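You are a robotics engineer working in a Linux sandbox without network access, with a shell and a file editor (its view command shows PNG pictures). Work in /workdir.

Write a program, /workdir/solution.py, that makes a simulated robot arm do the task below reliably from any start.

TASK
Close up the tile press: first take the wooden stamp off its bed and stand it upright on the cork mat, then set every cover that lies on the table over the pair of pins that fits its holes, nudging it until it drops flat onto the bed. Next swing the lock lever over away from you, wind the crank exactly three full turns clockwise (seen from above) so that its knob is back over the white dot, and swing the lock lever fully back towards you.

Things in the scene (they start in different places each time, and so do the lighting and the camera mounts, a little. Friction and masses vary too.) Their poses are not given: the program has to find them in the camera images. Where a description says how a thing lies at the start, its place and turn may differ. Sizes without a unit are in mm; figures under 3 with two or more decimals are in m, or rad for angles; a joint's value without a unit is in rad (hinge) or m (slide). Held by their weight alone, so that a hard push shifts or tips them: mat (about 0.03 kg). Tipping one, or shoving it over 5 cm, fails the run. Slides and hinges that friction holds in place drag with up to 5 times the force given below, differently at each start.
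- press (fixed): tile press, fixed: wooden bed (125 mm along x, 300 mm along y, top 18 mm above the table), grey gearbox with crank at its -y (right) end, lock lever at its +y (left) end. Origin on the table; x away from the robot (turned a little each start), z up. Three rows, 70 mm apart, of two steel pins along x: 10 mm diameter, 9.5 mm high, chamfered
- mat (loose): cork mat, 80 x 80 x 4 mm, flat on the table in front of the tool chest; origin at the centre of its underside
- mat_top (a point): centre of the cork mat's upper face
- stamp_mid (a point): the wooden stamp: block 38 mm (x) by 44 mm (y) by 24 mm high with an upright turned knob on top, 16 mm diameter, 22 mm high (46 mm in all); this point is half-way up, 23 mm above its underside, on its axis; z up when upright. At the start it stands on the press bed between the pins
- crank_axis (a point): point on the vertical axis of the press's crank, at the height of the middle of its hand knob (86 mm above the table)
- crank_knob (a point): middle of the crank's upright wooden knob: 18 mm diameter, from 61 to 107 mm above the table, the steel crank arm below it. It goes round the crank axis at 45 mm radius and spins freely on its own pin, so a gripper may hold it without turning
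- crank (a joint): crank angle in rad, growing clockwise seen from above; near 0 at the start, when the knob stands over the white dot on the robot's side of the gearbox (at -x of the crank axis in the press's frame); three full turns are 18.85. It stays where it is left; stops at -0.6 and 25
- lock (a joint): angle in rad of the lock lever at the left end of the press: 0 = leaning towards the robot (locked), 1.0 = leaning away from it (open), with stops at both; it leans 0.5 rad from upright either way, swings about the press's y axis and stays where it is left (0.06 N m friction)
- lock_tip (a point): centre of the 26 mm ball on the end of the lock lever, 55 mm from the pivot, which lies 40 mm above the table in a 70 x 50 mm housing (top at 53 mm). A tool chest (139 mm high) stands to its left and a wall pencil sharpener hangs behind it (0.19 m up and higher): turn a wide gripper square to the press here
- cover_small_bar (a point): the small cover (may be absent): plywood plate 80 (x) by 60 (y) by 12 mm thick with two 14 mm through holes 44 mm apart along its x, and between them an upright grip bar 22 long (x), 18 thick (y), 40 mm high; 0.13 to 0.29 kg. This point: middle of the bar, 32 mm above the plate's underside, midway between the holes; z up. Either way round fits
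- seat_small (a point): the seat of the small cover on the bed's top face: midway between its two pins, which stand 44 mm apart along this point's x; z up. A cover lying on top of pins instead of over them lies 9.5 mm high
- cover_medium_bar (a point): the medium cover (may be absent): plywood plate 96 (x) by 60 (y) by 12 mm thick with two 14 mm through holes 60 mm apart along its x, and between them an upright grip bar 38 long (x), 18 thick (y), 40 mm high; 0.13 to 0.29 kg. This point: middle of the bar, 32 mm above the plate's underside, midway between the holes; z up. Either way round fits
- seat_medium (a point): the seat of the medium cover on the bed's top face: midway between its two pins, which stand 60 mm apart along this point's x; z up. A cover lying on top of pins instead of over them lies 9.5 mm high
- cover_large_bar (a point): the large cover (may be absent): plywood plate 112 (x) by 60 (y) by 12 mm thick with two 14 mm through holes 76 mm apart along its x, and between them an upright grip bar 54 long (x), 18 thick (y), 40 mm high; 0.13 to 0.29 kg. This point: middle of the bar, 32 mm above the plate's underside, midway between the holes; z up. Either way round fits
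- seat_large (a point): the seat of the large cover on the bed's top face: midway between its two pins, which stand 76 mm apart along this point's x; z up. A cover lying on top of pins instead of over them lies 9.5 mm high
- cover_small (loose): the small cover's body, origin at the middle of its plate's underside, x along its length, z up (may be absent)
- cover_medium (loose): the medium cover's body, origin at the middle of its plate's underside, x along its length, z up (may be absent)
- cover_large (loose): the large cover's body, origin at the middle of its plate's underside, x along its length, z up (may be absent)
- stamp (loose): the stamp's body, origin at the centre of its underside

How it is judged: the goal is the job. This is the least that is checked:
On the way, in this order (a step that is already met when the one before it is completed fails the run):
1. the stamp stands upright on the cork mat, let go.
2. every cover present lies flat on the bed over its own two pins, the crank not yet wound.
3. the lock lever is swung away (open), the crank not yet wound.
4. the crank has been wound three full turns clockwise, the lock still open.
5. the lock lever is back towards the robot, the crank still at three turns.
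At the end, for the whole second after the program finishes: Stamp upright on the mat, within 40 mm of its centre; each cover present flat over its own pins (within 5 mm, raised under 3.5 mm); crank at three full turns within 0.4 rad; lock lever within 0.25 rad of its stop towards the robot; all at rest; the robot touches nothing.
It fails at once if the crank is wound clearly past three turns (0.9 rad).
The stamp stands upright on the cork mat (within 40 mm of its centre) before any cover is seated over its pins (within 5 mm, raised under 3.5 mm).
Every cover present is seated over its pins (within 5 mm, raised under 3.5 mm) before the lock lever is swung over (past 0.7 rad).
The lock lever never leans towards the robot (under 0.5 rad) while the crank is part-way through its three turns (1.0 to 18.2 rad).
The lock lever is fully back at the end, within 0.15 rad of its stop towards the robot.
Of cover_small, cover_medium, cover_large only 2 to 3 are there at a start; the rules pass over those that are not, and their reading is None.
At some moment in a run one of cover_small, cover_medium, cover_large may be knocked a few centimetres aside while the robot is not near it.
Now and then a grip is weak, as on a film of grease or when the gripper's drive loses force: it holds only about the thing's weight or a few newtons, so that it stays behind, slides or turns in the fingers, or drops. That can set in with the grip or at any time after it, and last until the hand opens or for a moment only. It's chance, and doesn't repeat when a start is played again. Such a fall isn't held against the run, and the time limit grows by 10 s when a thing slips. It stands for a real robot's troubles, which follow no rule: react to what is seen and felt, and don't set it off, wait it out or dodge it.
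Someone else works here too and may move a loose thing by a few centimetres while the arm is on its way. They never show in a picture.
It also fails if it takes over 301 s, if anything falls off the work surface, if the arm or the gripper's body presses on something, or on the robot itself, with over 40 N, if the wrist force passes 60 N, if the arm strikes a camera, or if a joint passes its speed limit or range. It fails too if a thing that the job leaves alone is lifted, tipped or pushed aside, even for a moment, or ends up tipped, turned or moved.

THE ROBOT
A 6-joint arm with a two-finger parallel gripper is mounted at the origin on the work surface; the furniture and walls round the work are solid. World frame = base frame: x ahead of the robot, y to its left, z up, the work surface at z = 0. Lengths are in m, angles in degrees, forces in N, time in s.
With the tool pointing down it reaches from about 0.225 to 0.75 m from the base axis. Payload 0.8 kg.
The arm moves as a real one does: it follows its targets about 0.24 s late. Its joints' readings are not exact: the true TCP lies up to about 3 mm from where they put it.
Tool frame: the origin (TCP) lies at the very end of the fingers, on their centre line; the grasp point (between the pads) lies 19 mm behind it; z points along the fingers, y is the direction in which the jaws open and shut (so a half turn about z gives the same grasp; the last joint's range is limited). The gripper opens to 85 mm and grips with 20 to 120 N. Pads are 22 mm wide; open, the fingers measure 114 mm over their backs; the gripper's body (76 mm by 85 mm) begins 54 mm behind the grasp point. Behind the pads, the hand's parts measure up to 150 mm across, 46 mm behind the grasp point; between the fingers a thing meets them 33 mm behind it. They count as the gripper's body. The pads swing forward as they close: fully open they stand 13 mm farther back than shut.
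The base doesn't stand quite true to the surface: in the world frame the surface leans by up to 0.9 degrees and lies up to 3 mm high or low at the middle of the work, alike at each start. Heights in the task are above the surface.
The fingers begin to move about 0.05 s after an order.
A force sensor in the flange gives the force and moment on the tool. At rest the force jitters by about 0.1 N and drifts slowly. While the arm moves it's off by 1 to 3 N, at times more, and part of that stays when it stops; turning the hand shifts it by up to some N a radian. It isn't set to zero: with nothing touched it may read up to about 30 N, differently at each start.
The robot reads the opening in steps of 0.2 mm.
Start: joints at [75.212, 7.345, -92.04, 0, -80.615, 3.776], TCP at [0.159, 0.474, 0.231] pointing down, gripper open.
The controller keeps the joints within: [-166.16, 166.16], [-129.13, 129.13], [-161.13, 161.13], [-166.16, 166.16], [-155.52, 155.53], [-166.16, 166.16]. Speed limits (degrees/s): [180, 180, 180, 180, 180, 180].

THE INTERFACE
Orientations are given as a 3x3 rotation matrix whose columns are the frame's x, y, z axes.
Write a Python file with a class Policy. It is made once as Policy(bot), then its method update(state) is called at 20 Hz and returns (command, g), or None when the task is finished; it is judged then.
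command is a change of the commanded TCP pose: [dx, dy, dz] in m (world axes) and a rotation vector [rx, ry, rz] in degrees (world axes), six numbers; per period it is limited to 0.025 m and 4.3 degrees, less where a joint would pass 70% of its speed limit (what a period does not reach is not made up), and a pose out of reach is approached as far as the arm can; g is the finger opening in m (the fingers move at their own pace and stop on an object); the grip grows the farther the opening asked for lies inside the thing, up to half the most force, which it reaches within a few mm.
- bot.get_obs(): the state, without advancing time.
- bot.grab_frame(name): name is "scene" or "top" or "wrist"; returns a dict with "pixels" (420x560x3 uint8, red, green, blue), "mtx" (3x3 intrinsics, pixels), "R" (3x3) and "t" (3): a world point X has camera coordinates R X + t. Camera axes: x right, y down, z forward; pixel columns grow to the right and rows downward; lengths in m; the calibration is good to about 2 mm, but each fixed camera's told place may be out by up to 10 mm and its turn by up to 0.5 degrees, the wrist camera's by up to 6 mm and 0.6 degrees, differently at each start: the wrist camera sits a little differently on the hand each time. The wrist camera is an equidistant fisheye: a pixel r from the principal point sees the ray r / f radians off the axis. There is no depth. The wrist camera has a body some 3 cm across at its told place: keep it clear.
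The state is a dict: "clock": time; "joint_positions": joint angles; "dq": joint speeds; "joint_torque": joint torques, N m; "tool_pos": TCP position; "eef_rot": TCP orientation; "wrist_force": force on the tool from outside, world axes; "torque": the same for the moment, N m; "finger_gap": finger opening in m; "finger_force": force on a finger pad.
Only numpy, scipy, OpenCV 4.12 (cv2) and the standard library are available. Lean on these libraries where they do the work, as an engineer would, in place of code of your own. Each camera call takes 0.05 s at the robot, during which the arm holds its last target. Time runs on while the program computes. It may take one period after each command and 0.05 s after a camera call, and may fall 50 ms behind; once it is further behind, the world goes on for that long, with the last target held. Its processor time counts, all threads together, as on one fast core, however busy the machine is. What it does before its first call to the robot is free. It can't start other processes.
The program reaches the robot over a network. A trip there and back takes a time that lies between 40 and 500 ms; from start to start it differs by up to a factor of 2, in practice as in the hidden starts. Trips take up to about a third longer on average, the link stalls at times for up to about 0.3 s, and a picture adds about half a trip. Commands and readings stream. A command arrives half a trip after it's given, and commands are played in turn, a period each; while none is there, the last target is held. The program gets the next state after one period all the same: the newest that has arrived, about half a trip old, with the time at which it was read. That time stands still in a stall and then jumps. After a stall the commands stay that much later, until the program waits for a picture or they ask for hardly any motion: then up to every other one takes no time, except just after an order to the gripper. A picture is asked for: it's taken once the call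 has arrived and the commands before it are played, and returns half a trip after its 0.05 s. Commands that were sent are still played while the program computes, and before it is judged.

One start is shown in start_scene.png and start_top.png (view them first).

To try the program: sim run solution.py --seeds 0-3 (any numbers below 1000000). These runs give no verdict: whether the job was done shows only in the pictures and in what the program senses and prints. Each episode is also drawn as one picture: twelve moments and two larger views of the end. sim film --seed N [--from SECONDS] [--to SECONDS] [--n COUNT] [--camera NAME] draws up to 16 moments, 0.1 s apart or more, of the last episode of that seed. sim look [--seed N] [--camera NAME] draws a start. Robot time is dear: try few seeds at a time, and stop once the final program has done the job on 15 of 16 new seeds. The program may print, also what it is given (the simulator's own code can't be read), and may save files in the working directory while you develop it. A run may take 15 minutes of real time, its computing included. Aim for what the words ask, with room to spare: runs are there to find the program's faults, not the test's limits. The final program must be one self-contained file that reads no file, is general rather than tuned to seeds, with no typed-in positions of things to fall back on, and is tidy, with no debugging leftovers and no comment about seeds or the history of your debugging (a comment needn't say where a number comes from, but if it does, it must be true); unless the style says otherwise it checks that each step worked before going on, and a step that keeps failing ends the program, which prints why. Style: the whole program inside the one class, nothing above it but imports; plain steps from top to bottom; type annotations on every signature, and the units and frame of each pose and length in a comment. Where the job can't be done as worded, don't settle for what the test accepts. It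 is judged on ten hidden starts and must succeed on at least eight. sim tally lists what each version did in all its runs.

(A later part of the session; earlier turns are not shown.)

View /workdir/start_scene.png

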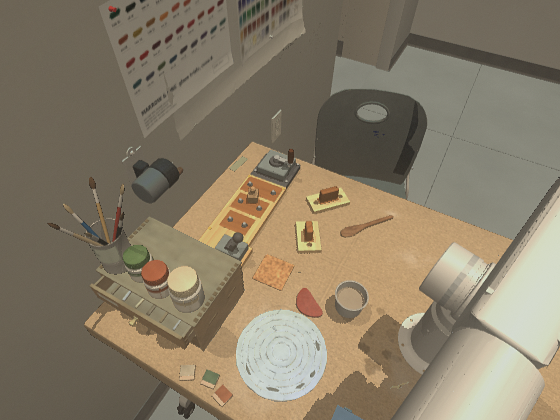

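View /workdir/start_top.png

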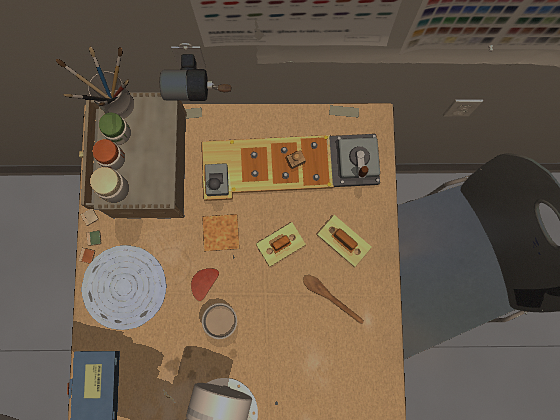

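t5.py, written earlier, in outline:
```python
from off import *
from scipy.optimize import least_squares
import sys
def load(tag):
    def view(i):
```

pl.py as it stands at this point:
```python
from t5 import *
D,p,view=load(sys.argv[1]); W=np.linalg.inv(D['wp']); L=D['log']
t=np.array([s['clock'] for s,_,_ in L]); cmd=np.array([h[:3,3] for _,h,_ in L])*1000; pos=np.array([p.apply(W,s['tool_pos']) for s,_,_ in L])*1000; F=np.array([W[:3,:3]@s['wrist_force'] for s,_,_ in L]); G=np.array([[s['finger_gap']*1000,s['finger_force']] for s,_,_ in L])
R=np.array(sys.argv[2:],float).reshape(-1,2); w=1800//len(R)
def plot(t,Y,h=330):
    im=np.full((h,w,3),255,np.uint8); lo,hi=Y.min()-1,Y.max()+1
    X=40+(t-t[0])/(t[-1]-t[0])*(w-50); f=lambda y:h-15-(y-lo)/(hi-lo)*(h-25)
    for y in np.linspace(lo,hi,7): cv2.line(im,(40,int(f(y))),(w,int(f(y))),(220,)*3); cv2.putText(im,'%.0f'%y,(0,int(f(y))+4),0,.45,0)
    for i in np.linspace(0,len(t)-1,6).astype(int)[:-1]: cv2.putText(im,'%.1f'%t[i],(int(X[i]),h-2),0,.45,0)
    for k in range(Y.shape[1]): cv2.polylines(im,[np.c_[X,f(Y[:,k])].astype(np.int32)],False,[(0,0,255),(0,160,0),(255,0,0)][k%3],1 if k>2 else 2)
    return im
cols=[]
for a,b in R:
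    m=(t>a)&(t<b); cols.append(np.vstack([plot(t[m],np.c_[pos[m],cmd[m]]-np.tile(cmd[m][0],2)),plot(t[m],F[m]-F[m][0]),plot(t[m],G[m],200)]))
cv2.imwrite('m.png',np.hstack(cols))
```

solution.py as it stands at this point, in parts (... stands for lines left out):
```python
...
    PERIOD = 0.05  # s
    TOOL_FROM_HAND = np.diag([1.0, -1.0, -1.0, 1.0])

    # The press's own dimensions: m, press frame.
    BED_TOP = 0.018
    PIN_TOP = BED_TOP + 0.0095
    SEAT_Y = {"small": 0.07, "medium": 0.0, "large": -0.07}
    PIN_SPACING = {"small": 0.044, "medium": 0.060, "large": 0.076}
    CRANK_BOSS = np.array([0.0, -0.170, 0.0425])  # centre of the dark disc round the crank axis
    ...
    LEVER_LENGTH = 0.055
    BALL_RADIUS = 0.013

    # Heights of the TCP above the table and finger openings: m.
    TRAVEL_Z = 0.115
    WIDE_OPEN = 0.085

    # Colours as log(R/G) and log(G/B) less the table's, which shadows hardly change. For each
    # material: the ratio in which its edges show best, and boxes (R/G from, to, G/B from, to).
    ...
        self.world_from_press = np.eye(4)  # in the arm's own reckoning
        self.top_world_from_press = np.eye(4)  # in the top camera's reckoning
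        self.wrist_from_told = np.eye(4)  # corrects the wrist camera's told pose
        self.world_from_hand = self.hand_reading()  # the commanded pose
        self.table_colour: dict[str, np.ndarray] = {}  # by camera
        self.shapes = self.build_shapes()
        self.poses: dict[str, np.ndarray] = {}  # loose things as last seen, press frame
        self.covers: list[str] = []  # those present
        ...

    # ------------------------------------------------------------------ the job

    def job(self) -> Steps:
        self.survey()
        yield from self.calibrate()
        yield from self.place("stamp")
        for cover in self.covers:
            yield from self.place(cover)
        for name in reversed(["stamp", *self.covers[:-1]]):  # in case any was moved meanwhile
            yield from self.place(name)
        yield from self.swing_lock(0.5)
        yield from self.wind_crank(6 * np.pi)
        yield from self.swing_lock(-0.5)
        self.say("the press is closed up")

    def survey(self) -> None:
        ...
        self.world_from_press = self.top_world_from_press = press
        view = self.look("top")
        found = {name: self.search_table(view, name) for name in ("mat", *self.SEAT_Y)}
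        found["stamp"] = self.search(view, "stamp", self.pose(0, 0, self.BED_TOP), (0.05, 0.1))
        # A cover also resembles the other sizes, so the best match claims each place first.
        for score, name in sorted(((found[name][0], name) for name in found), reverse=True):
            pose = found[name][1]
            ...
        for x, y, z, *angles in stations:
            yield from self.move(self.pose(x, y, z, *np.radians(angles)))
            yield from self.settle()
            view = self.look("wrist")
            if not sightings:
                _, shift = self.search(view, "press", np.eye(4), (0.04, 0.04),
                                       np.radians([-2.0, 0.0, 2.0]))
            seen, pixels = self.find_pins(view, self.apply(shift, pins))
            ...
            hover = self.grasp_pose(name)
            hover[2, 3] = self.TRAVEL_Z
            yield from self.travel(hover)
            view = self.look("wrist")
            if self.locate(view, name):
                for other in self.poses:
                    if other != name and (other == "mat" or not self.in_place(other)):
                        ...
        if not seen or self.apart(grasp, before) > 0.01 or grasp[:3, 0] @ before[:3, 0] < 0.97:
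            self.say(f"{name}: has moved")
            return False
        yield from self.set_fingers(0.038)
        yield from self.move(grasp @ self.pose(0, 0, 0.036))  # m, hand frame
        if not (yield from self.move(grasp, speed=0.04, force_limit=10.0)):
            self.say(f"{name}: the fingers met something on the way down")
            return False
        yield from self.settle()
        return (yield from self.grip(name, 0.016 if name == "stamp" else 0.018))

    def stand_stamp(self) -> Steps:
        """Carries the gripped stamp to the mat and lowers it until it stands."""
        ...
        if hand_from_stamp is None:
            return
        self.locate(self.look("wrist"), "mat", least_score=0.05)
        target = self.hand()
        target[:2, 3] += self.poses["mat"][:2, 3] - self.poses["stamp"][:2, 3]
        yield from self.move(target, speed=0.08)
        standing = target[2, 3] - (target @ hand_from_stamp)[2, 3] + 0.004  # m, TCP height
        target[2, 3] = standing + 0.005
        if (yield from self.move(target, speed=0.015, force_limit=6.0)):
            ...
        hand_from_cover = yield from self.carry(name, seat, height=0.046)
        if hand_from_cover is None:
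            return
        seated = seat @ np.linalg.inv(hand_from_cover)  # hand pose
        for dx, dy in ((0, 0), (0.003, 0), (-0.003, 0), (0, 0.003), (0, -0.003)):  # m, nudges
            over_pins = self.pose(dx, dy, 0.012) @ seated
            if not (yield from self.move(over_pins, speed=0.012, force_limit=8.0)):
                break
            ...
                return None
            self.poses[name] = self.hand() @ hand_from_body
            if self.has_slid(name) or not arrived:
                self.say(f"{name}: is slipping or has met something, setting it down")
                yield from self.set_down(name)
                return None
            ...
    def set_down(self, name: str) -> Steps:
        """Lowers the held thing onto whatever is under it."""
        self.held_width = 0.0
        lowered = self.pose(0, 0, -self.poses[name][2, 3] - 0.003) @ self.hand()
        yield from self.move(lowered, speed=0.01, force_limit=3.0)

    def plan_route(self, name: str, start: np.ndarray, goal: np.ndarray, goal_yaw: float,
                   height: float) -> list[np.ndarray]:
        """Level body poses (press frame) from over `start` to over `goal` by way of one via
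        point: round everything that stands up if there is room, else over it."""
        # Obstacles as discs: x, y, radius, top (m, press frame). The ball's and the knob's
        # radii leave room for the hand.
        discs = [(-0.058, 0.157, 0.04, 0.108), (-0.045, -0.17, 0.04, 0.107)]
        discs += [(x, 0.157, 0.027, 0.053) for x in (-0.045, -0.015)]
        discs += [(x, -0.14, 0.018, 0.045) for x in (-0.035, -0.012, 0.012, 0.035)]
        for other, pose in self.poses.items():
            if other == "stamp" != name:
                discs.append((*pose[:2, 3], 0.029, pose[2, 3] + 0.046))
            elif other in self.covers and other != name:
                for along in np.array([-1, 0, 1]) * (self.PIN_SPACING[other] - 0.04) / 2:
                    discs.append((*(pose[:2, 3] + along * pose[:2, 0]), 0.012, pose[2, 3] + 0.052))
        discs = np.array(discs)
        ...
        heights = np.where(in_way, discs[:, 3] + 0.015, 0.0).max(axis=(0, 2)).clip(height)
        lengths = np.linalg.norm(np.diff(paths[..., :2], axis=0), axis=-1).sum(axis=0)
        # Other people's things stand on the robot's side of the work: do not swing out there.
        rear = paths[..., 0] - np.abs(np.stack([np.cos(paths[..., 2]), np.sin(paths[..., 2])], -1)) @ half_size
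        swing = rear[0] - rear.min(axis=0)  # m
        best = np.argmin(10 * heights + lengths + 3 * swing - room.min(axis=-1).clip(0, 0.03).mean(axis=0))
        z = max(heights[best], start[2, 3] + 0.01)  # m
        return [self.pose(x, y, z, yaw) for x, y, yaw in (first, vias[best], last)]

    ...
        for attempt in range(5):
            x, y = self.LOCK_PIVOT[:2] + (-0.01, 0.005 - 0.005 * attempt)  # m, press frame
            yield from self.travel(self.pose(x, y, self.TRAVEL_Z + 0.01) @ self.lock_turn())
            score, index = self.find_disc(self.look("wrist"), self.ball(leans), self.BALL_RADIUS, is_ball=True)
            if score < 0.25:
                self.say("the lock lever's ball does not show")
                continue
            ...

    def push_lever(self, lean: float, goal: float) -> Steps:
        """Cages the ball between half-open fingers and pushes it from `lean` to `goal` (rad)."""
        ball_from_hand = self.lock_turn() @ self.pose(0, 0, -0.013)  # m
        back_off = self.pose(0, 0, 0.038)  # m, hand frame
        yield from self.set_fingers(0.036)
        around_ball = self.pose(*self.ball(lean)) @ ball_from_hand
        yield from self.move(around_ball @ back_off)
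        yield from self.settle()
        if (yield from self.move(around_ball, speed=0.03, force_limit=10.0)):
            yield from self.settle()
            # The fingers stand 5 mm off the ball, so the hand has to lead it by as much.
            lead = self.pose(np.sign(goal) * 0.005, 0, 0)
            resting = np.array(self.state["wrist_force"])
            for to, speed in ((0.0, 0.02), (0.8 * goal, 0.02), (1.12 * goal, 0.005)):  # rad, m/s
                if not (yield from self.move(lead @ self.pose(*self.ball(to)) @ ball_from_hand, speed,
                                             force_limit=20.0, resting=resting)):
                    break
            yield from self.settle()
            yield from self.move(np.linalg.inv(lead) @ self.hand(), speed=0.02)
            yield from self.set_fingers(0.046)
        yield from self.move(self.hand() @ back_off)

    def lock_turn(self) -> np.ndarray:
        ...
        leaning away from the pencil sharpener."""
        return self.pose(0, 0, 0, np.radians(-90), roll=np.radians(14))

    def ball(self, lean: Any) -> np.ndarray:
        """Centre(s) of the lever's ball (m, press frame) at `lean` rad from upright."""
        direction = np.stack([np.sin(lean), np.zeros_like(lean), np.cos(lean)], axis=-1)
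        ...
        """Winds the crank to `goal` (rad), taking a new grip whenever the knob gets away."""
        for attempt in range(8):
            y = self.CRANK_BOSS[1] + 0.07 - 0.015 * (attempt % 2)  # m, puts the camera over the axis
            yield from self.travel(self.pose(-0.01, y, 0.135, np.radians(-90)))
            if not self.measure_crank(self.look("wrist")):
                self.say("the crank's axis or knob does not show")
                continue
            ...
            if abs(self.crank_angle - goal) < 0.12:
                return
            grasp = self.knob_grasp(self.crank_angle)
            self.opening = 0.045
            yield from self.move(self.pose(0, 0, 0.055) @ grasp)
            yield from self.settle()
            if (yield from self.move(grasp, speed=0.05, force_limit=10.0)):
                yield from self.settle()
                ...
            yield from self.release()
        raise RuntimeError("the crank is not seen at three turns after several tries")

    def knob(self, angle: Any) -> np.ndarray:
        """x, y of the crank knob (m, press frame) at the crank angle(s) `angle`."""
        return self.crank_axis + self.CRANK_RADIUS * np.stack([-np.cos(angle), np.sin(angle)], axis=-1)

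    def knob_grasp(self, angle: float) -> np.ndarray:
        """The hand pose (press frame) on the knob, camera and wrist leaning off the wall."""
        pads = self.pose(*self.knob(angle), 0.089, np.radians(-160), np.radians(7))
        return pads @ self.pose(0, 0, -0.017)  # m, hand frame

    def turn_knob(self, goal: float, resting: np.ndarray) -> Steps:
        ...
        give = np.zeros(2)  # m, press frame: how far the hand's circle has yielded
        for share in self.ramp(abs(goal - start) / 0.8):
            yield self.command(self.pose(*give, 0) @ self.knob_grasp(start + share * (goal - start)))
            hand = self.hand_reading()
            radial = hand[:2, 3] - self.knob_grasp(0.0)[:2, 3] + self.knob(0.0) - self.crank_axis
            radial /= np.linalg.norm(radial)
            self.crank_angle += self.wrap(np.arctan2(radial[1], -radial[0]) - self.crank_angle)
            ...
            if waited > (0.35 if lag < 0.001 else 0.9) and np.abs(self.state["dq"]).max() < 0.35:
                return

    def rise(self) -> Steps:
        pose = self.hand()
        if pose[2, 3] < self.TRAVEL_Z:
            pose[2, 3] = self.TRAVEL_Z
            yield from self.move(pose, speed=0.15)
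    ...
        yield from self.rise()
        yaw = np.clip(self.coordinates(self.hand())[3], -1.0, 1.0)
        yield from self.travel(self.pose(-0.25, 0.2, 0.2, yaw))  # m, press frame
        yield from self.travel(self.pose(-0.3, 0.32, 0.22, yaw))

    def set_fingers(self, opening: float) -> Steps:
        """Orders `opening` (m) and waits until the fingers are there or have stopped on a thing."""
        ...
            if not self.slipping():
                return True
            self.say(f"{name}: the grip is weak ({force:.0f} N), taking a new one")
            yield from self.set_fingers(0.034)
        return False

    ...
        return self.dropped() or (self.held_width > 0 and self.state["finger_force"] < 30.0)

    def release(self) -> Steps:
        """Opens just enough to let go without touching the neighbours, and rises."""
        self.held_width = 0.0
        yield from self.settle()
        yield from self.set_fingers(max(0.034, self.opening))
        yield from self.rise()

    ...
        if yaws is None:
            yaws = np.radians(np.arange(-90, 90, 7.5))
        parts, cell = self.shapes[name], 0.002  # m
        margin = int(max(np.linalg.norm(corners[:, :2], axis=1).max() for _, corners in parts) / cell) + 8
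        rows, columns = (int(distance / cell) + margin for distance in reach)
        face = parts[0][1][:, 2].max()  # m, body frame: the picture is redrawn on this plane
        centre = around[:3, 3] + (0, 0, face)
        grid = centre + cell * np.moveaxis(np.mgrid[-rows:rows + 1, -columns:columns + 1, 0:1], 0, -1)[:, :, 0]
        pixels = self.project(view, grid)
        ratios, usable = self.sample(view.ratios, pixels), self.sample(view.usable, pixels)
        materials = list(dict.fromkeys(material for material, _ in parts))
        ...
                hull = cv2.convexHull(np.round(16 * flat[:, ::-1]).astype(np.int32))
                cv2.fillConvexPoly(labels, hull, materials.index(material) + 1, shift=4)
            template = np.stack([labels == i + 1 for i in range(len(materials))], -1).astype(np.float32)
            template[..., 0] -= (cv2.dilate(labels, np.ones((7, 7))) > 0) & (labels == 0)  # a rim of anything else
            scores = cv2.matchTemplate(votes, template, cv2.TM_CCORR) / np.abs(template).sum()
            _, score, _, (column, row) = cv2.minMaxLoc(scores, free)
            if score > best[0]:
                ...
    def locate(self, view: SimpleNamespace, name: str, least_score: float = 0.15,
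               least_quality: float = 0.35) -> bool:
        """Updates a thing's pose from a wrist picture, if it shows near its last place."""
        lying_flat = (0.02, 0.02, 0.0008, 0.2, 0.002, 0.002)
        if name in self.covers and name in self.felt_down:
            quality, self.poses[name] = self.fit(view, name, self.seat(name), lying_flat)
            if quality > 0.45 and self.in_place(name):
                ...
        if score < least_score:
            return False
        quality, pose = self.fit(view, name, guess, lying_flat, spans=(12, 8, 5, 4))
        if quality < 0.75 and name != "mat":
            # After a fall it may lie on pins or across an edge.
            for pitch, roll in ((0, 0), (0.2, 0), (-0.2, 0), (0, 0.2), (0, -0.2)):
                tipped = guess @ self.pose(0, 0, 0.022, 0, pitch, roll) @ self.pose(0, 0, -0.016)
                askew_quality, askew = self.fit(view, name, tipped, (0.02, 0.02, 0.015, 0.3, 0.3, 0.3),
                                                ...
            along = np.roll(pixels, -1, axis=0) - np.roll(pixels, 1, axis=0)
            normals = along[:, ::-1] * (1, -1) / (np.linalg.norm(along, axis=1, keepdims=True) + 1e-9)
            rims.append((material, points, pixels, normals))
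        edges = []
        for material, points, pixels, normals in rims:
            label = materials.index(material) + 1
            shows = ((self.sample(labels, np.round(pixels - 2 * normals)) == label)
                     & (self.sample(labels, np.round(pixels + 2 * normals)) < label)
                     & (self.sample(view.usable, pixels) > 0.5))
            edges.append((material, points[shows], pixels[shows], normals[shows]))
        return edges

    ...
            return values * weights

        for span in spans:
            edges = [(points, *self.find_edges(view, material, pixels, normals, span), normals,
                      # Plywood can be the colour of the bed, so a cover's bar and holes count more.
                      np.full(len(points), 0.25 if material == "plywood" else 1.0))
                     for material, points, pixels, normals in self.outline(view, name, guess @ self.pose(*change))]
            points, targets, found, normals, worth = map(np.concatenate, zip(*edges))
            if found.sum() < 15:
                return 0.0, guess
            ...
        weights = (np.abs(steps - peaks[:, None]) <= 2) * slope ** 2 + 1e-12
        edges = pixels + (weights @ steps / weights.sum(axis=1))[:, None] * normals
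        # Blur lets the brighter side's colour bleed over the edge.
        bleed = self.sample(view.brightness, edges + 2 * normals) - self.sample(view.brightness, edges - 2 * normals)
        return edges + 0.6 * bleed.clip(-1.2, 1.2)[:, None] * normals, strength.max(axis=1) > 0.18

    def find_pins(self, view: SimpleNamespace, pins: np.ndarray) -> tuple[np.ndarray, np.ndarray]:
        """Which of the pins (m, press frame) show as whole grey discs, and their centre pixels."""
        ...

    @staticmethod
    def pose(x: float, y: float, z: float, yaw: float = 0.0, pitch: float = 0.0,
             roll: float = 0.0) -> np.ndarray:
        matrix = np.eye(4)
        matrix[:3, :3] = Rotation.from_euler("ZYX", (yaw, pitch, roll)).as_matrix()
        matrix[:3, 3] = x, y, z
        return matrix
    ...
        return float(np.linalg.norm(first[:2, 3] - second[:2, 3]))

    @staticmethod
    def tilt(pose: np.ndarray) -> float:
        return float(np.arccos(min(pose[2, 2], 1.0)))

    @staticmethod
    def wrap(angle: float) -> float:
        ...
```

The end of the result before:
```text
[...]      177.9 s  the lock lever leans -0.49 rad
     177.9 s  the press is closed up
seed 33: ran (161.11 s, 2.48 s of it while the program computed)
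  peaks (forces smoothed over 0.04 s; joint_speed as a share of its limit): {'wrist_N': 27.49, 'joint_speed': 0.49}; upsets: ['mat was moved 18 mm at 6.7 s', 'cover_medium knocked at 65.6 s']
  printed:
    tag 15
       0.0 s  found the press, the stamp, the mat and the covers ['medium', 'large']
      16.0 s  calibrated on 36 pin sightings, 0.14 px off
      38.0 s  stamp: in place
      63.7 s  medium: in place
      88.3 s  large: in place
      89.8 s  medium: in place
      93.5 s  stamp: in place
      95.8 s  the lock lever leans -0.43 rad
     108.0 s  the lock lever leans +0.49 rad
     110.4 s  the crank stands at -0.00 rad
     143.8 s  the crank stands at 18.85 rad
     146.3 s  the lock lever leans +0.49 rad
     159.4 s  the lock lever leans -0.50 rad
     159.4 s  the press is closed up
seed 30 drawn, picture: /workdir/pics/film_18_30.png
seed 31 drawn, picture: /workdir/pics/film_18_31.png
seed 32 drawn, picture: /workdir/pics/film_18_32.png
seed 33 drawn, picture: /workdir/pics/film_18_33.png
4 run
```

```bash
cd /workdir; grep -B8 'is slipping' data/r17/log.txt data/r14/log.txt | cut -c1-150; python3 - <<'E'
from t5 import *
for tag in (14,15,16,17,11):
    D,p,view=load(tag); L=D['log']; F=np.array([s['wrist_force'] for s,_,_ in L]); t=np.array([s['clock'] for s,_,_ in L])
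    n=np.linalg.norm(F-np.median(F,0),axis=1); print(tag,sorted(set(t[n>18].round(0))), t[n.argmax()], C(D['wp']))
    ff=np.array([s['finger_force'] for s,_,_ in L]); q=np.array([s['joint_positions'] for s,_,_ in L]); print(q.min(0).round(),q.max(0).round())
    import re
    txt=open(f'data/r{tag}/log.txt').read().splitlines(); last=None; o=[]
    for l in txt:
        w=l.split()
        if len(w)>3 and w[2]=='fit' and (w[1]!=last): o.append(w[3][:2]+w[4]); last=w[1]
    print(' '.join(o))
E
python3 pl.py 17 48 54 113 122; cp m.png m2.png;  python3 pl.py 14 22 28 116 126; python3 -c "
import cv2,numpy as np
cv2.imwrite('m.png',np.vstack([cv2.imread('m2.png'),cv2.imread('m.png')]))"
```

View /workdir/m.png

```text
data/r17/log.txt-47.8 #16 fit small 0.9 [-160.2  -34.2   -0.6   42.4    0.     0. ] from [-160.4  -32.3    0.    45.     0.     0. ]
data/r17/log.txt-51.5 #16 stopped [-158.7  -32.8   24.    42.4   -8.     0. ] to [-158.7  -32.8   65.    42.4   -8.     0. ]
data/r17/log.txt-52.2 #17 fit small 0.78 [-160.3  -33.6    3.3   42.3    0.1    0. ] from [-160.2  -34.2    5.    42.4    0.     0. ]
data/r17/log.txt-52.2 #17 fit small 0.83 [-161.2  -34.    -2.7   42.4   -0.     0. ] from [-160.2  -34.2   -4.    42.4    0.     0. ]
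data/r17/log.txt-52.2 #17 fit small 0.47 [-162.8  -34.5  -10.8   42.5   -0.     0. ] from [-160.2  -34.2  -12.    42.4    0.     0. ]
data/r17/log.txt-52.2 #17 fit small 0.34 [-164.3  -35.5  -19.8   42.5    0.1    0. ] from [-160.2  -34.2  -20.    42.4    0.     0. ]
data/r17/log.txt-52.2 #17 fit small 0.42 [-157.4  -31.7    4.2   42.3  -11.4    0. ] from [-154.6  -29.1    5.7   42.4  -11.4    0. ]
data/r17/log.txt-52.2 #17 fit small 0.29 [-165.9  -38.3    5.5   42.4   11.5    0. ] from [-165.8  -39.3    5.7   42.4   11.5    0. ]
data/r17/log.txt:52.2 #17 == small: is slipping or has met something, setting it down
--
data/r14/log.txt-20.4 #9 fit stamp 0.96 [ 12.9 -33.9  17.6  -0.9  -0.   -0. ] from [ 14.9 -33.7  18.   15.    0.    0. ]
data/r14/log.txt-24.2 #9 stopped [  12.9  -33.9   46.3 -135.     0.     0. ] to [  12.9  -33.9   69.  -135.     0.    -0. ]
data/r14/log.txt-24.9 #10 fit stamp 0.71 [ 12.6 -34.5  18.7  -0.9  -0.    0. ] from [ 12.9 -33.9  19.3  -0.9  -0.   -0. ]
data/r14/log.txt-24.9 #10 fit stamp 0.66 [ 14.4 -33.1  11.2  -0.9   0.   -0. ] from [ 12.9 -33.9  10.3  -0.9  -0.   -0. ]
data/r14/log.txt-24.9 #10 fit stamp 0.42 [ 16.5 -32.2   2.7  -0.9  -0.   -0. ] from [ 12.9 -33.9   2.3  -0.9  -0.   -0. ]
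data/r14/log.txt-24.9 #10 fit stamp 0.43 [ 18.6 -31.1  -5.2  -0.9  -0.   -0. ] from [ 12.9 -33.9  -5.7  -0.9  -0.   -0. ]
data/r14/log.txt-24.9 #10 fit stamp 0.51 [ 13.8 -34.4  18.6  -1.1 -11.4   0.1] from [ 20.4 -34.   20.1  -0.9 -11.5  -0. ]
data/r14/log.txt-24.9 #10 fit stamp 0.61 [ 11.2 -34.3  19.2  -0.7  11.4   0. ] from [  5.3 -33.8  20.1  -0.9  11.5  -0. ]
data/r14/log.txt:24.9 #10 == stamp: is slipping or has met something, setting it down
14 [np.float64(27.0), np.float64(49.0), np.float64(123.0), np.float64(124.0)] 123.2417 [ 556.4 -127.5   -1.2   -2.4    0.5   -0.1]
[ -36.  -22. -131.  -20.  -83.  -71.] [ 75.  37. -73.  18. -43. 141.]
st0.97 st0.96 st0.71 st0.97 st0.92 st0.91 st0.71 st0.74 ma0.85 st1.0 sm0.95 sm0.9 sm0.85 sm0.64 sm0.86 sm0.9 me0.93 me0.91 me0.79 me0.82 me0.76 me0.93 sm0.91 st0.98 kn0.78 kn0.77
15 [np.float64(105.0)] 104.925 [ 533.5 -140.7   -0.7   -3.2    0.5   -0. ]
[ -37.  -25. -123.  -19.  -85.  -91.] [ 75.  35. -77.  18. -43. 144.]
st0.86 st0.82 st0.79 st0.79 st0.77 ma0.86 st0.76 me0.94 me0.92 me0.77 me0.8 me0.74 me0.93 la0.96 la0.9 la0.84 la0.84 la0.74 la0.94 me0.94 st0.7 kn0.77 kn0.78
16 [np.float64(111.0), np.float64(112.0), np.float64(160.0)] 111.5667 [ 557.4 -152.1   -0.7    0.7    0.2   -0. ]
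[ -47.  -26. -127.  -18.  -85.  -78.] [ 75.  41. -68.  17. -43. 142.]
st0.97 st0.95 st0.81 st0.8 st0.83 ma0.87 st0.91 sm0.94 sm0.91 sm0.83 sm0.89 sm0.83 sm0.88 la0.93 la0.91 la0.82 la0.83 la0.74 la0.92 sm0.87 st0.93 kn0.78 kn0.77
17 [np.float64(54.0), np.float64(119.0), np.float64(120.0)] 119.6 [ 552.  -137.3   -1.2   -0.6    0.7   -0.1]
[ -43.  -23. -121.  -18.  -84.  -75.] [ 75.  38. -72.  17. -44. 148.]
st0.92 st0.89 st0.8 st0.81 st0.78 ma0.78 st0.73 sm0.95 sm0.9 sm0.78 sm0.93 sm0.9 sm0.83 sm0.86 sm0.84 sm0.93 me0.92 me0.92 me0.78 me0.83 me0.73 me0.96 sm0.93 st0.79 kn0.77 kn0.78
11 [np.float64(134.0), np.float64(135.0)] 134.7083 [ 564.  -151.8   -1.    -5.1    0.5   -0.1]
[ -43.  -20. -129.  -20.  -83.  -71.] [ 75.  39. -71.  18. -43. 146.]
st0.88 st0.91 st0.9 st0.84 st0.84 ma0.9 st0.96 sm0.95 sm0.9 sm0.85 sm0.74 sm0.8 sm0.9 me0.92 me0.9 me0.79 me0.78 me0.68 me0.9 la0.94 la0.88 la0.83 la0.79 la0.66 la0.93 me0.9 sm0.88 st0.94 kn0.77 kn0.78
```

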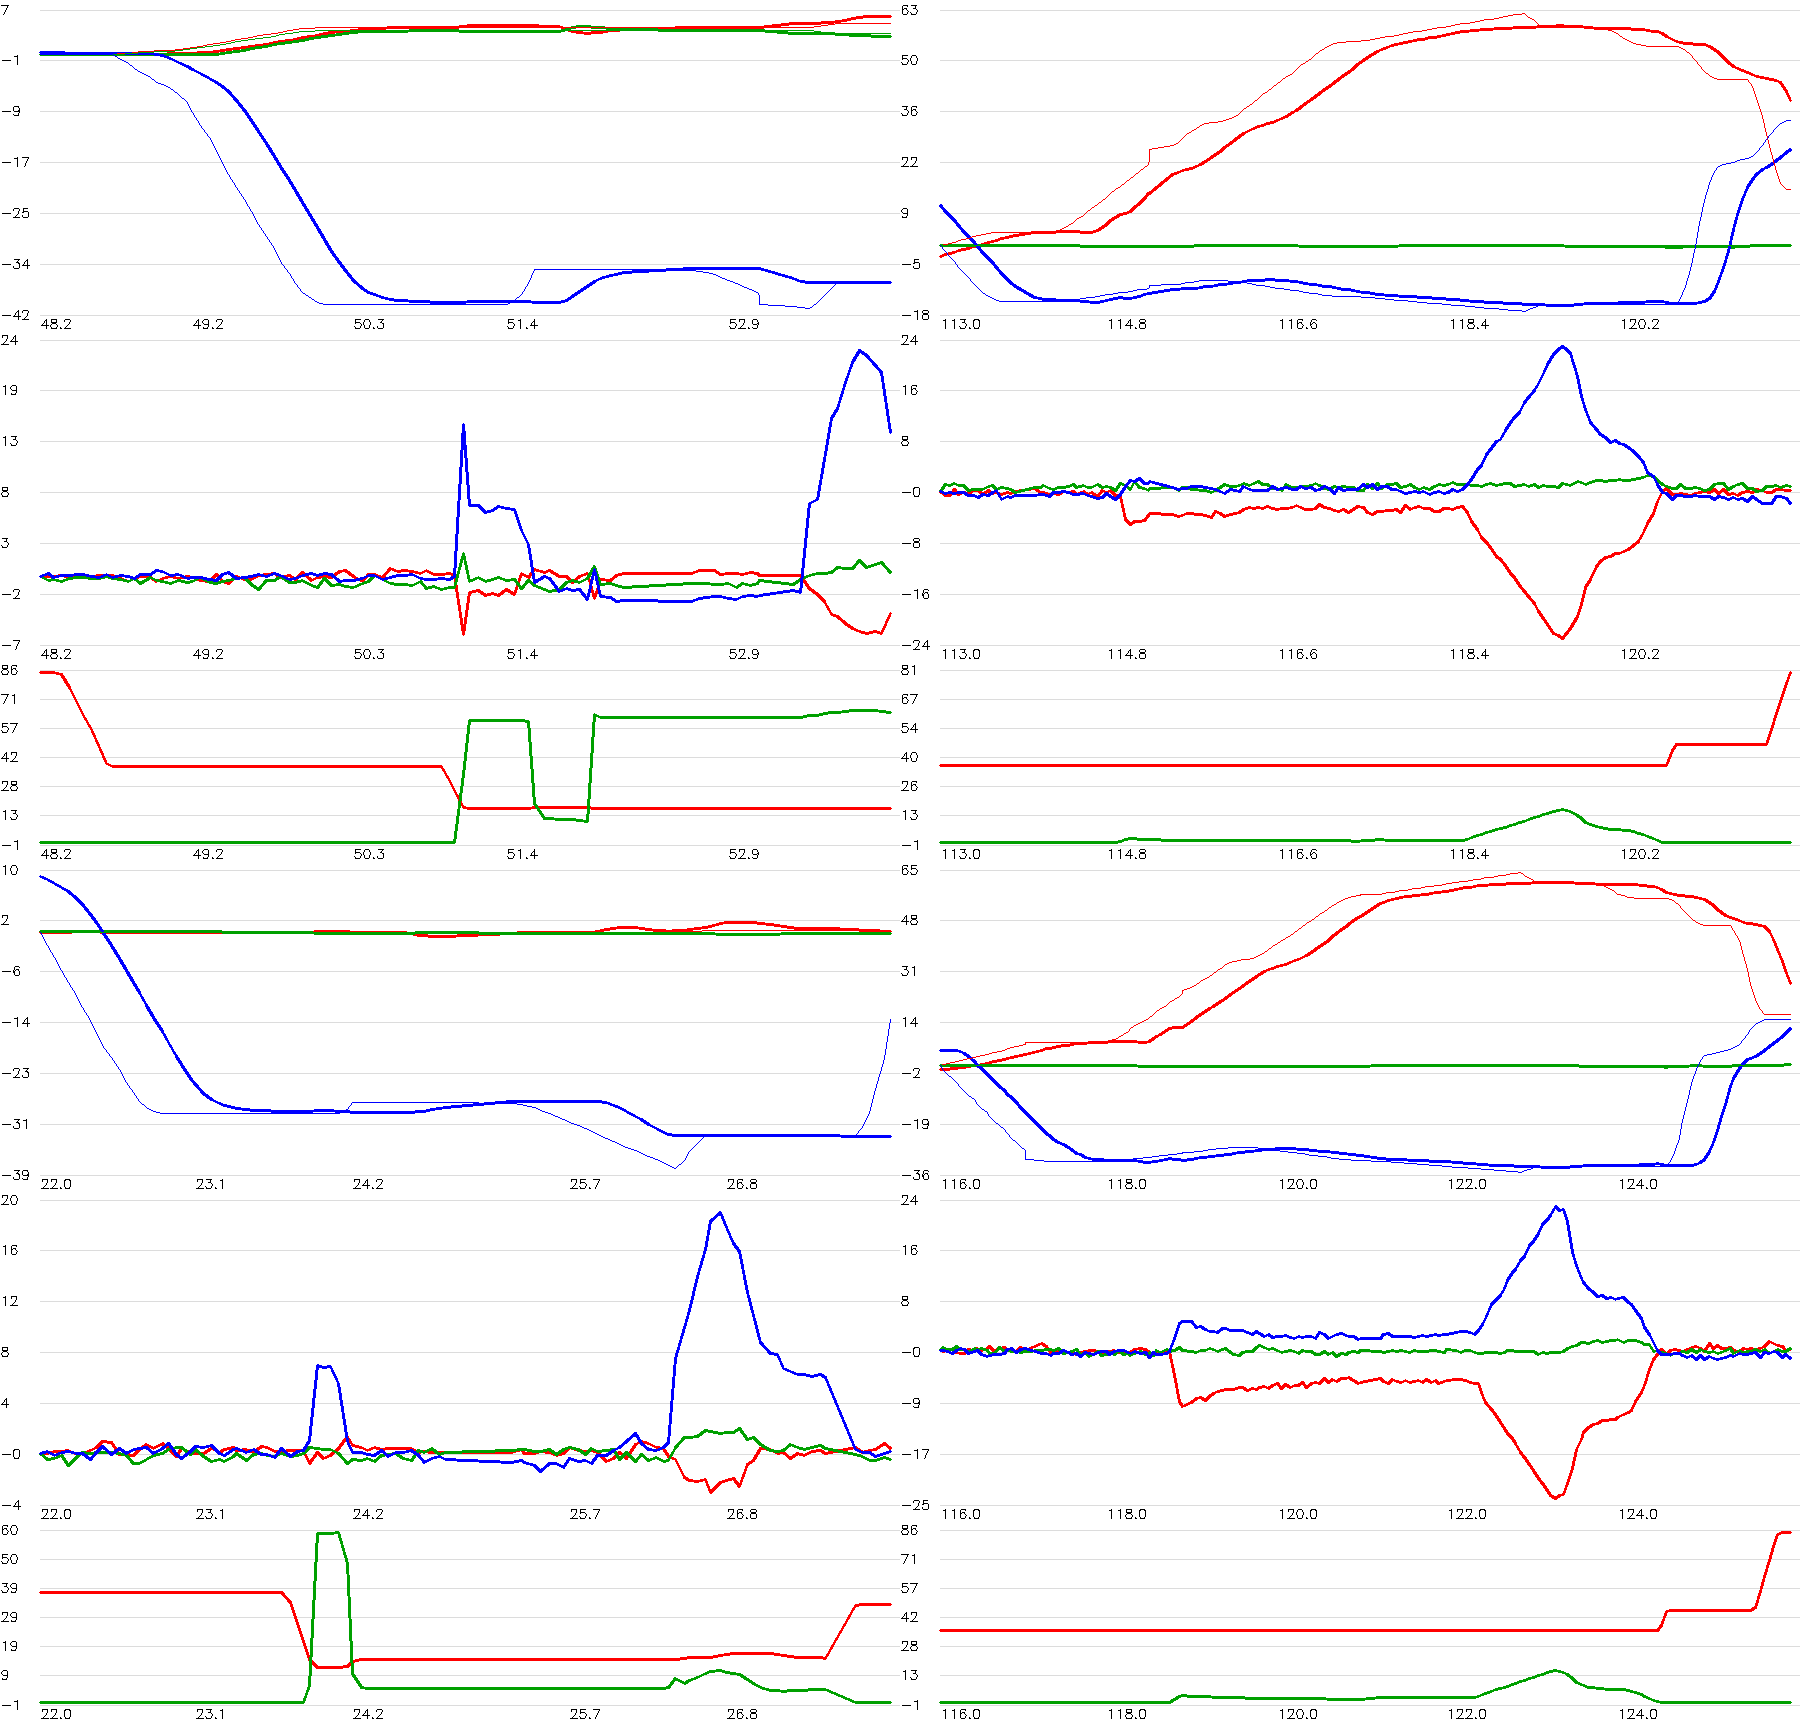

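```bash
cd /workdir; python3 - <<'E'
s=open('solution.py').read()
def rep(a,b):
    global s
    assert a in s,a
    s=s.replace(a,b)
rep("    PIN_TOP = BED_TOP + 0.0095\n","")
rep("    # The press's own dimensions: m, press frame.\n","    # The press's own dimensions: m, press frame. Where the crank and the lock sit relative to\n    # the pins was measured in pictures.\n")
rep('''    # Heights of the TCP above the table and finger openings: m.
    TRAVEL_Z = 0.115
    WIDE_OPEN = 0.085
''','''    TRAVEL_Z = 0.115  # m, press frame: TCP height that clears the crank's knob and the lock's ball
    WIDE_OPEN = 0.085  # m between the fingers
    LET_GO = 0.034  # m between the fingers: frees a thing without touching its neighbours
''')
rep("self.set_fingers(0.034)","self.set_fingers(self.LET_GO)"); rep("max(0.034, self.opening)","max(self.LET_GO, self.opening)")
rep('"""Opens just enough to let go without touching the neighbours, and rises."""','"""Lets go and rises."""')
rep('''            for to, speed in ((0.0, 0.02), (0.8 * goal, 0.02), (1.12 * goal, 0.005)):  # rad, m/s
                if not (yield from self.move(lead @ self.pose(*self.ball(to)) @ ball_from_hand, speed,
                                             force_limit=20.0, resting=resting)):
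''','''            # Over the top, then slowly into the stop: lean (rad), speed (m/s), force limit (N).
            legs = ((0.0, 0.02, 20.0), (0.75 * goal, 0.02, 20.0), (1.08 * goal, 0.005, 15.0))
            for to, speed, force_limit in legs:
                pose = lead @ self.pose(*self.ball(to)) @ ball_from_hand
                if not (yield from self.move(pose, speed, force_limit, resting)):
''')
rep('''        discs = [(-0.058, 0.157, 0.04, 0.108), (-0.045, -0.17, 0.04, 0.107)]
        discs += [(x, 0.157, 0.027, 0.053) for x in (-0.045, -0.015)]
        discs += [(x, -0.14, 0.018, 0.045) for x in (-0.035, -0.012, 0.012, 0.035)]
        for other, pose in self.poses.items():
            if other == "stamp" != name:
                discs.append((*pose[:2, 3], 0.029, pose[2, 3] + 0.046))
            elif other in self.covers and other != name:
''','''        discs = [(*self.ball(-0.5)[:2], 0.04, 0.108), (*self.knob(0.0), 0.04, 0.107)]
        discs += [(self.LOCK_PIVOT[0] + dx, self.LOCK_PIVOT[1], 0.027, 0.053) for dx in (-0.012, 0.012)]
        discs += [(x, self.CRANK_BOSS[1] + 0.03, 0.018, 0.045) for x in (-0.035, -0.012, 0.012, 0.035)]
        for other, pose in self.poses.items():
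            if other == name:
                continue
            if other == "stamp":
                discs.append((*pose[:2, 3], 0.029, pose[2, 3] + 0.046))
            elif other in self.covers:
''')
rep('''        # Obstacles as discs: x, y, radius, top (m, press frame). The ball's and the knob's
        # radii leave room for the hand.
''','''        # Obstacles as discs: x, y, radius, top (m, press frame). First the lock's ball and the
        # crank's knob, with room for the hand, then their housings, the stamp and the grip bars.
''')
rep('''        rear = paths[..., 0] - np.abs(np.stack([np.cos(paths[..., 2]), np.sin(paths[..., 2])], -1)) @ half_size
''','''        yaws = paths[..., 2]
        rear = paths[..., 0] - half_size[0] * np.abs(np.cos(yaws)) - half_size[1] * np.abs(np.sin(yaws))
''')
rep('''        best = np.argmin(10 * heights + lengths + 3 * swing - room.min(axis=-1).clip(0, 0.03).mean(axis=0))
''','''        elbow_room = room.min(axis=-1).clip(0, 0.03).mean(axis=0)  # m
        best = np.argmin(10 * heights + lengths + 3 * swing - elbow_room)
''')
rep('''            score, index = self.find_disc(self.look("wrist"), self.ball(leans), self.BALL_RADIUS, is_ball=True)
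''','''            view = self.look("wrist")
            score, index = self.find_disc(view, self.ball(leans), self.BALL_RADIUS, is_ball=True)
''')
rep("def ball(self, lean: Any)","def ball(self, lean: float | np.ndarray)"); rep("def knob(self, angle: Any)","def knob(self, angle: float | np.ndarray)")
rep('''            hand = self.hand_reading()
            radial = hand[:2, 3] - self.knob_grasp(0.0)[:2, 3] + self.knob(0.0) - self.crank_axis
''','''            pads = self.apply(self.hand_reading(), np.array([0, 0, 0.017]))  # m, press frame
            radial = pads[:2] - self.crank_axis
''')
rep('if quality < 0.75 and name != "mat":','if quality < 0.75 and name != "mat" and name not in self.felt_down:')
rep('''        margin = int(max(np.linalg.norm(corners[:, :2], axis=1).max() for _, corners in parts) / cell) + 8
''','''        radius = max(np.linalg.norm(corners[:, :2], axis=1).max() for _, corners in parts)  # m
        margin = int(radius / cell) + 8  # cells
''')
rep('''        grid = centre + cell * np.moveaxis(np.mgrid[-rows:rows + 1, -columns:columns + 1, 0:1], 0, -1)[:, :, 0]
''','''        cells = np.mgrid[-rows:rows + 1, -columns:columns + 1, 0:1][..., 0]
        grid = centre + cell * np.moveaxis(cells, 0, -1)  # m, press frame
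''')
rep('''            template[..., 0] -= (cv2.dilate(labels, np.ones((7, 7))) > 0) & (labels == 0)  # a rim of anything else
''','''            # Round the thing there should be anything but its main material.
            template[..., 0] -= (cv2.dilate(labels, np.ones((7, 7))) > 0) & (labels == 0)
''')
rep('''            edges = [(points, *self.find_edges(view, material, pixels, normals, span), normals,
                      # Plywood can be the colour of the bed, so a cover's bar and holes count more.
                      np.full(len(points), 0.25 if material == "plywood" else 1.0))
                     for material, points, pixels, normals in self.outline(view, name, guess @ self.pose(*change))]
''','''            edges = []
            for material, points, pixels, normals in self.outline(view, name, guess @ self.pose(*change)):
                # Plywood can be the colour of the bed, so a cover's bar and holes count more.
                worth = np.full(len(points), 0.25 if material == "plywood" else 1.0)
                targets, found = self.find_edges(view, material, pixels, normals, span)
                edges.append((points, targets, found, normals, worth))
''')
rep('''        bleed = self.sample(view.brightness, edges + 2 * normals) - self.sample(view.brightness, edges - 2 * normals)
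        return edges + 0.6 * bleed.clip(-1.2, 1.2)[:, None] * normals, strength.max(axis=1) > 0.18
''','''        inner, outer = (self.sample(view.brightness, edges + side * normals) for side in (-2, 2))
        bleed = 0.6 * np.clip(outer - inner, -1.2, 1.2)  # px
        return edges + bleed[:, None] * normals, strength.max(axis=1) > 0.18
''')
# units and frames
rep('''        yield from self.swing_lock(0.5)
        yield from self.wind_crank(6 * np.pi)
        yield from self.swing_lock(-0.5)
''','''        yield from self.swing_lock(0.5)  # rad from upright: away from the robot
        yield from self.wind_crank(6 * np.pi)  # rad clockwise
        yield from self.swing_lock(-0.5)  # rad from upright: towards the robot
''')
rep('''    def job(self) -> Steps:
''','''    def job(self) -> Steps:
        """The whole job in order. A step that keeps failing raises a RuntimeError that says why."""
''')
rep('''        found["stamp"] = self.search(view, "stamp", self.pose(0, 0, self.BED_TOP), (0.05, 0.1))
''','''        bed_middle = self.pose(0, 0, self.BED_TOP)  # m, press frame
        found["stamp"] = self.search(view, "stamp", bed_middle, (0.05, 0.1))
''')
rep("yield from self.set_fingers(0.038)\n","yield from self.set_fingers(0.038)  # m\n")
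rep("yield from self.set_fingers(0.036)\n","yield from self.set_fingers(0.036)  # m\n")
rep("yield from self.set_fingers(0.046)\n","yield from self.set_fingers(0.046)  # m\n")
rep('0.016 if name == "stamp" else 0.018))\n','0.016 if name == "stamp" else 0.018))  # m\n')
rep("        target = self.hand()\n        target[:2, 3] +=","        target = self.hand()  # m, press frame\n        target[:2, 3] +=")
rep("# m, TCP height","# m, TCP height on the mat")
rep("np.linalg.inv(hand_from_cover)  # hand pose","np.linalg.inv(hand_from_cover)  # hand pose, press frame")
rep('''        for dx, dy in ((0, 0), (0.003, 0), (-0.003, 0), (0, 0.003), (0, -0.003)):  # m, nudges
''','''        # Offsets from `seated`: m, press frame. The pins' tops are 0.0095 above it.
        for dx, dy in ((0, 0), (0.003, 0), (-0.003, 0), (0, 0.003), (0, -0.003)):
''')
rep("- 0.003) @ self.hand()\n        yield from self.move(lowered","- 0.003) @ self.hand()  # m, press frame\n        yield from self.move(lowered")
rep("self.pose(0, 0, -0.013)  # m\n","self.pose(0, 0, -0.013)  # m, hand frame\n")
rep("lead = self.pose(np.sign(goal) * 0.005, 0, 0)\n","lead = self.pose(np.sign(goal) * 0.005, 0, 0)  # m, press frame\n")
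rep("self.travel(self.pose(-0.01, y, 0.135, np.radians(-90)))\n","self.travel(self.pose(-0.01, y, 0.135, np.radians(-90)))  # m, press frame\n")
rep("self.opening = 0.045\n","self.opening = 0.045  # m\n")
rep("self.move(self.pose(0, 0, 0.055) @ grasp)\n","self.move(self.pose(0, 0, 0.055) @ grasp)  # m, press frame\n")
rep("np.radians(-160), np.radians(7))\n","np.radians(-160), np.radians(7))  # m, press frame\n")
rep("self.pose(-0.3, 0.32, 0.22, yaw))\n","self.pose(-0.3, 0.32, 0.22, yaw))  # m, press frame\n")
rep("lying_flat = (0.02, 0.02, 0.0008, 0.2, 0.002, 0.002)\n","lying_flat = (0.02, 0.02, 0.0008, 0.2, 0.002, 0.002)  # m and rad, body frame\n")
rep("            # After a fall it may lie on pins or across an edge.\n","            # After a fall it may lie on pins or across an edge. Tips: m and rad, body frame.\n")
rep("0.2, 0.002, 0.002)  # m and rad, body frame\n","0.2, 0.002, 0.002)  # m and rad, body frame\n")
rep('''    def rise(self) -> Steps:
''','''    def rise(self) -> Steps:
        """Goes straight up to the travelling height."""
''')
rep('''             roll: float = 0.0) -> np.ndarray:
''','''             roll: float = 0.0) -> np.ndarray:
        """The pose with this shift (m) and these turns (rad) about z, y and x."""
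''')
rep('''    def tilt(pose: np.ndarray) -> float:
''','''    def tilt(pose: np.ndarray) -> float:
        """How far (rad) a pose is from upright."""
''')
open('solution.py','w').write(s)
E
awk 'length>108{print FNR": "length}' solution.py; python3 - <<'E'
import ast
t=ast.parse(open('/workdir/solution.py').read())
print([type(n).__name__ for n in t.body])
for n in ast.walk(t):
    if isinstance(n,ast.FunctionDef):
        assert n.returns is not None,n.name
        assert all(a.annotation or a.arg=='self' for a in n.args.args),n.name
E
sim run solution.py --seeds 100-103
```

```text
783: 109
['ImportFrom', 'ImportFrom', 'Import', 'Import', 'ImportFrom', 'ImportFrom', 'ImportFrom', 'ClassDef']
seed 100: ran (191.3 s, 3.68 s of it while the program computed)
  peaks (forces smoothed over 0.04 s; joint_speed as a share of its limit): {'wrist_N': 23.02, 'joint_speed': 0.5}; upsets: ['cover_large knocked at 6.8 s']
  printed:
       0.0 s  found the press, the stamp, the mat and the covers ['small', 'medium', 'large']
      16.5 s  calibrated on 35 pin sightings, 0.14 px off
      40.4 s  stamp: in place
      67.0 s  small: in place
      92.2 s  medium: in place
     117.0 s  large: in place
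     118.6 s  medium: in place
     120.4 s  small: in place
     123.8 s  stamp: in place
     125.9 s  the lock lever leans -0.40 rad
     138.3 s  the lock lever leans +0.50 rad
     140.8 s  the crank stands at -0.06 rad
     173.8 s  the crank stands at 18.89 rad
     176.4 s  the lock lever leans +0.50 rad
     189.6 s  the lock lever leans -0.49 rad
     189.6 s  the press is closed up
seed 101: ran (166.1 s, 2.7 s of it while the program computed)
  peaks (forces smoothed over 0.04 s; joint_speed as a share of its limit): {'wrist_N': 24.01, 'joint_speed': 0.54}; upsets: ['cover_small knocked at 25.5 s']
  printed:
       0.0 s  found the press, the stamp, the mat and the covers ['small', 'medium']
      17.4 s  calibrated on 35 pin sightings, 0.16 px off
      40.0 s  stamp: in place
      67.5 s  small: in place
      92.4 s  medium: in place
      94.4 s  small: in place
      97.8 s  stamp: in place
     100.1 s  the lock lever leans -0.44 rad
     112.9 s  the lock lever leans +0.52 rad
     115.4 s  the crank stands at -0.02 rad
     148.5 s  the crank stands at 18.84 rad
     151.1 s  the lock lever leans +0.51 rad
     164.4 s  the lock lever leans -0.49 rad
     164.4 s  the press is closed up
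seed 102: ran (189.92 s, 2.76 s of it while the program computed)
  peaks (forces smoothed over 0.04 s; joint_speed as a share of its limit): {'wrist_N': 28.7, 'joint_speed': 0.56}; upsets: ['mat was moved 26 mm at 4.2 s', 'cover_medium knocked at 9.1 s']
  printed:
       0.0 s  found the press, the stamp, the mat and the covers ['small', 'medium']
      17.5 s  calibrated on 36 pin sightings, 0.17 px off
      25.4 s  stamp: is slipping or has met something, setting it down
      52.6 s  stamp: in place
      82.4 s  small: in place
      89.3 s  medium: the fingers met something on the way down
     115.0 s  medium: in place
     116.9 s  small: in place
     120.4 s  stamp: in place
     122.8 s  the lock lever leans -0.43 rad
     135.9 s  the lock lever leans +0.51 rad
     138.6 s  the crank stands at -0.23 rad
     172.1 s  the crank stands at 18.83 rad
     174.8 s  the lock lever leans +0.51 rad
     188.1 s  the lock lever leans -0.46 rad
     188.1 s  the press is closed up
seed 103: ran (162.89 s, 2.52 s of it while the program computed)
  peaks (forces smoothed over 0.04 s; joint_speed as a share of its limit): {'wrist_N': 23.34, 'joint_speed': 0.52}; upsets: ['mat was moved 18 mm at 3.4 s', 'cover_large knocked at 19.5 s']
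  printed:
       0.0 s  found the press, the stamp, the mat and the covers ['small', 'large']
      16.4 s  calibrated on 36 pin sightings, 0.12 px off
      38.5 s  stamp: in place
      65.1 s  small: in place
      89.3 s  large: in place
      91.6 s  small: in place
      95.2 s  stamp: in place
      97.6 s  the lock lever leans -0.44 rad
     110.3 s  the lock lever leans +0.51 rad
     112.7 s  the crank stands at 0.08 rad
     145.5 s  the crank stands at 18.85 rad
     148.1 s  the lock lever leans +0.51 rad
     161.2 s  the lock lever leans -0.50 rad
     161.2 s  the press is closed up
seed 100 drawn, picture: /workdir/pics/film_22_100.png
seed 101 drawn, picture: /workdir/pics/film_22_101.png
seed 102 drawn, picture: /workdir/pics/film_22_102.png
seed 103 drawn, picture: /workdir/pics/film_22_103.png
4 run
```

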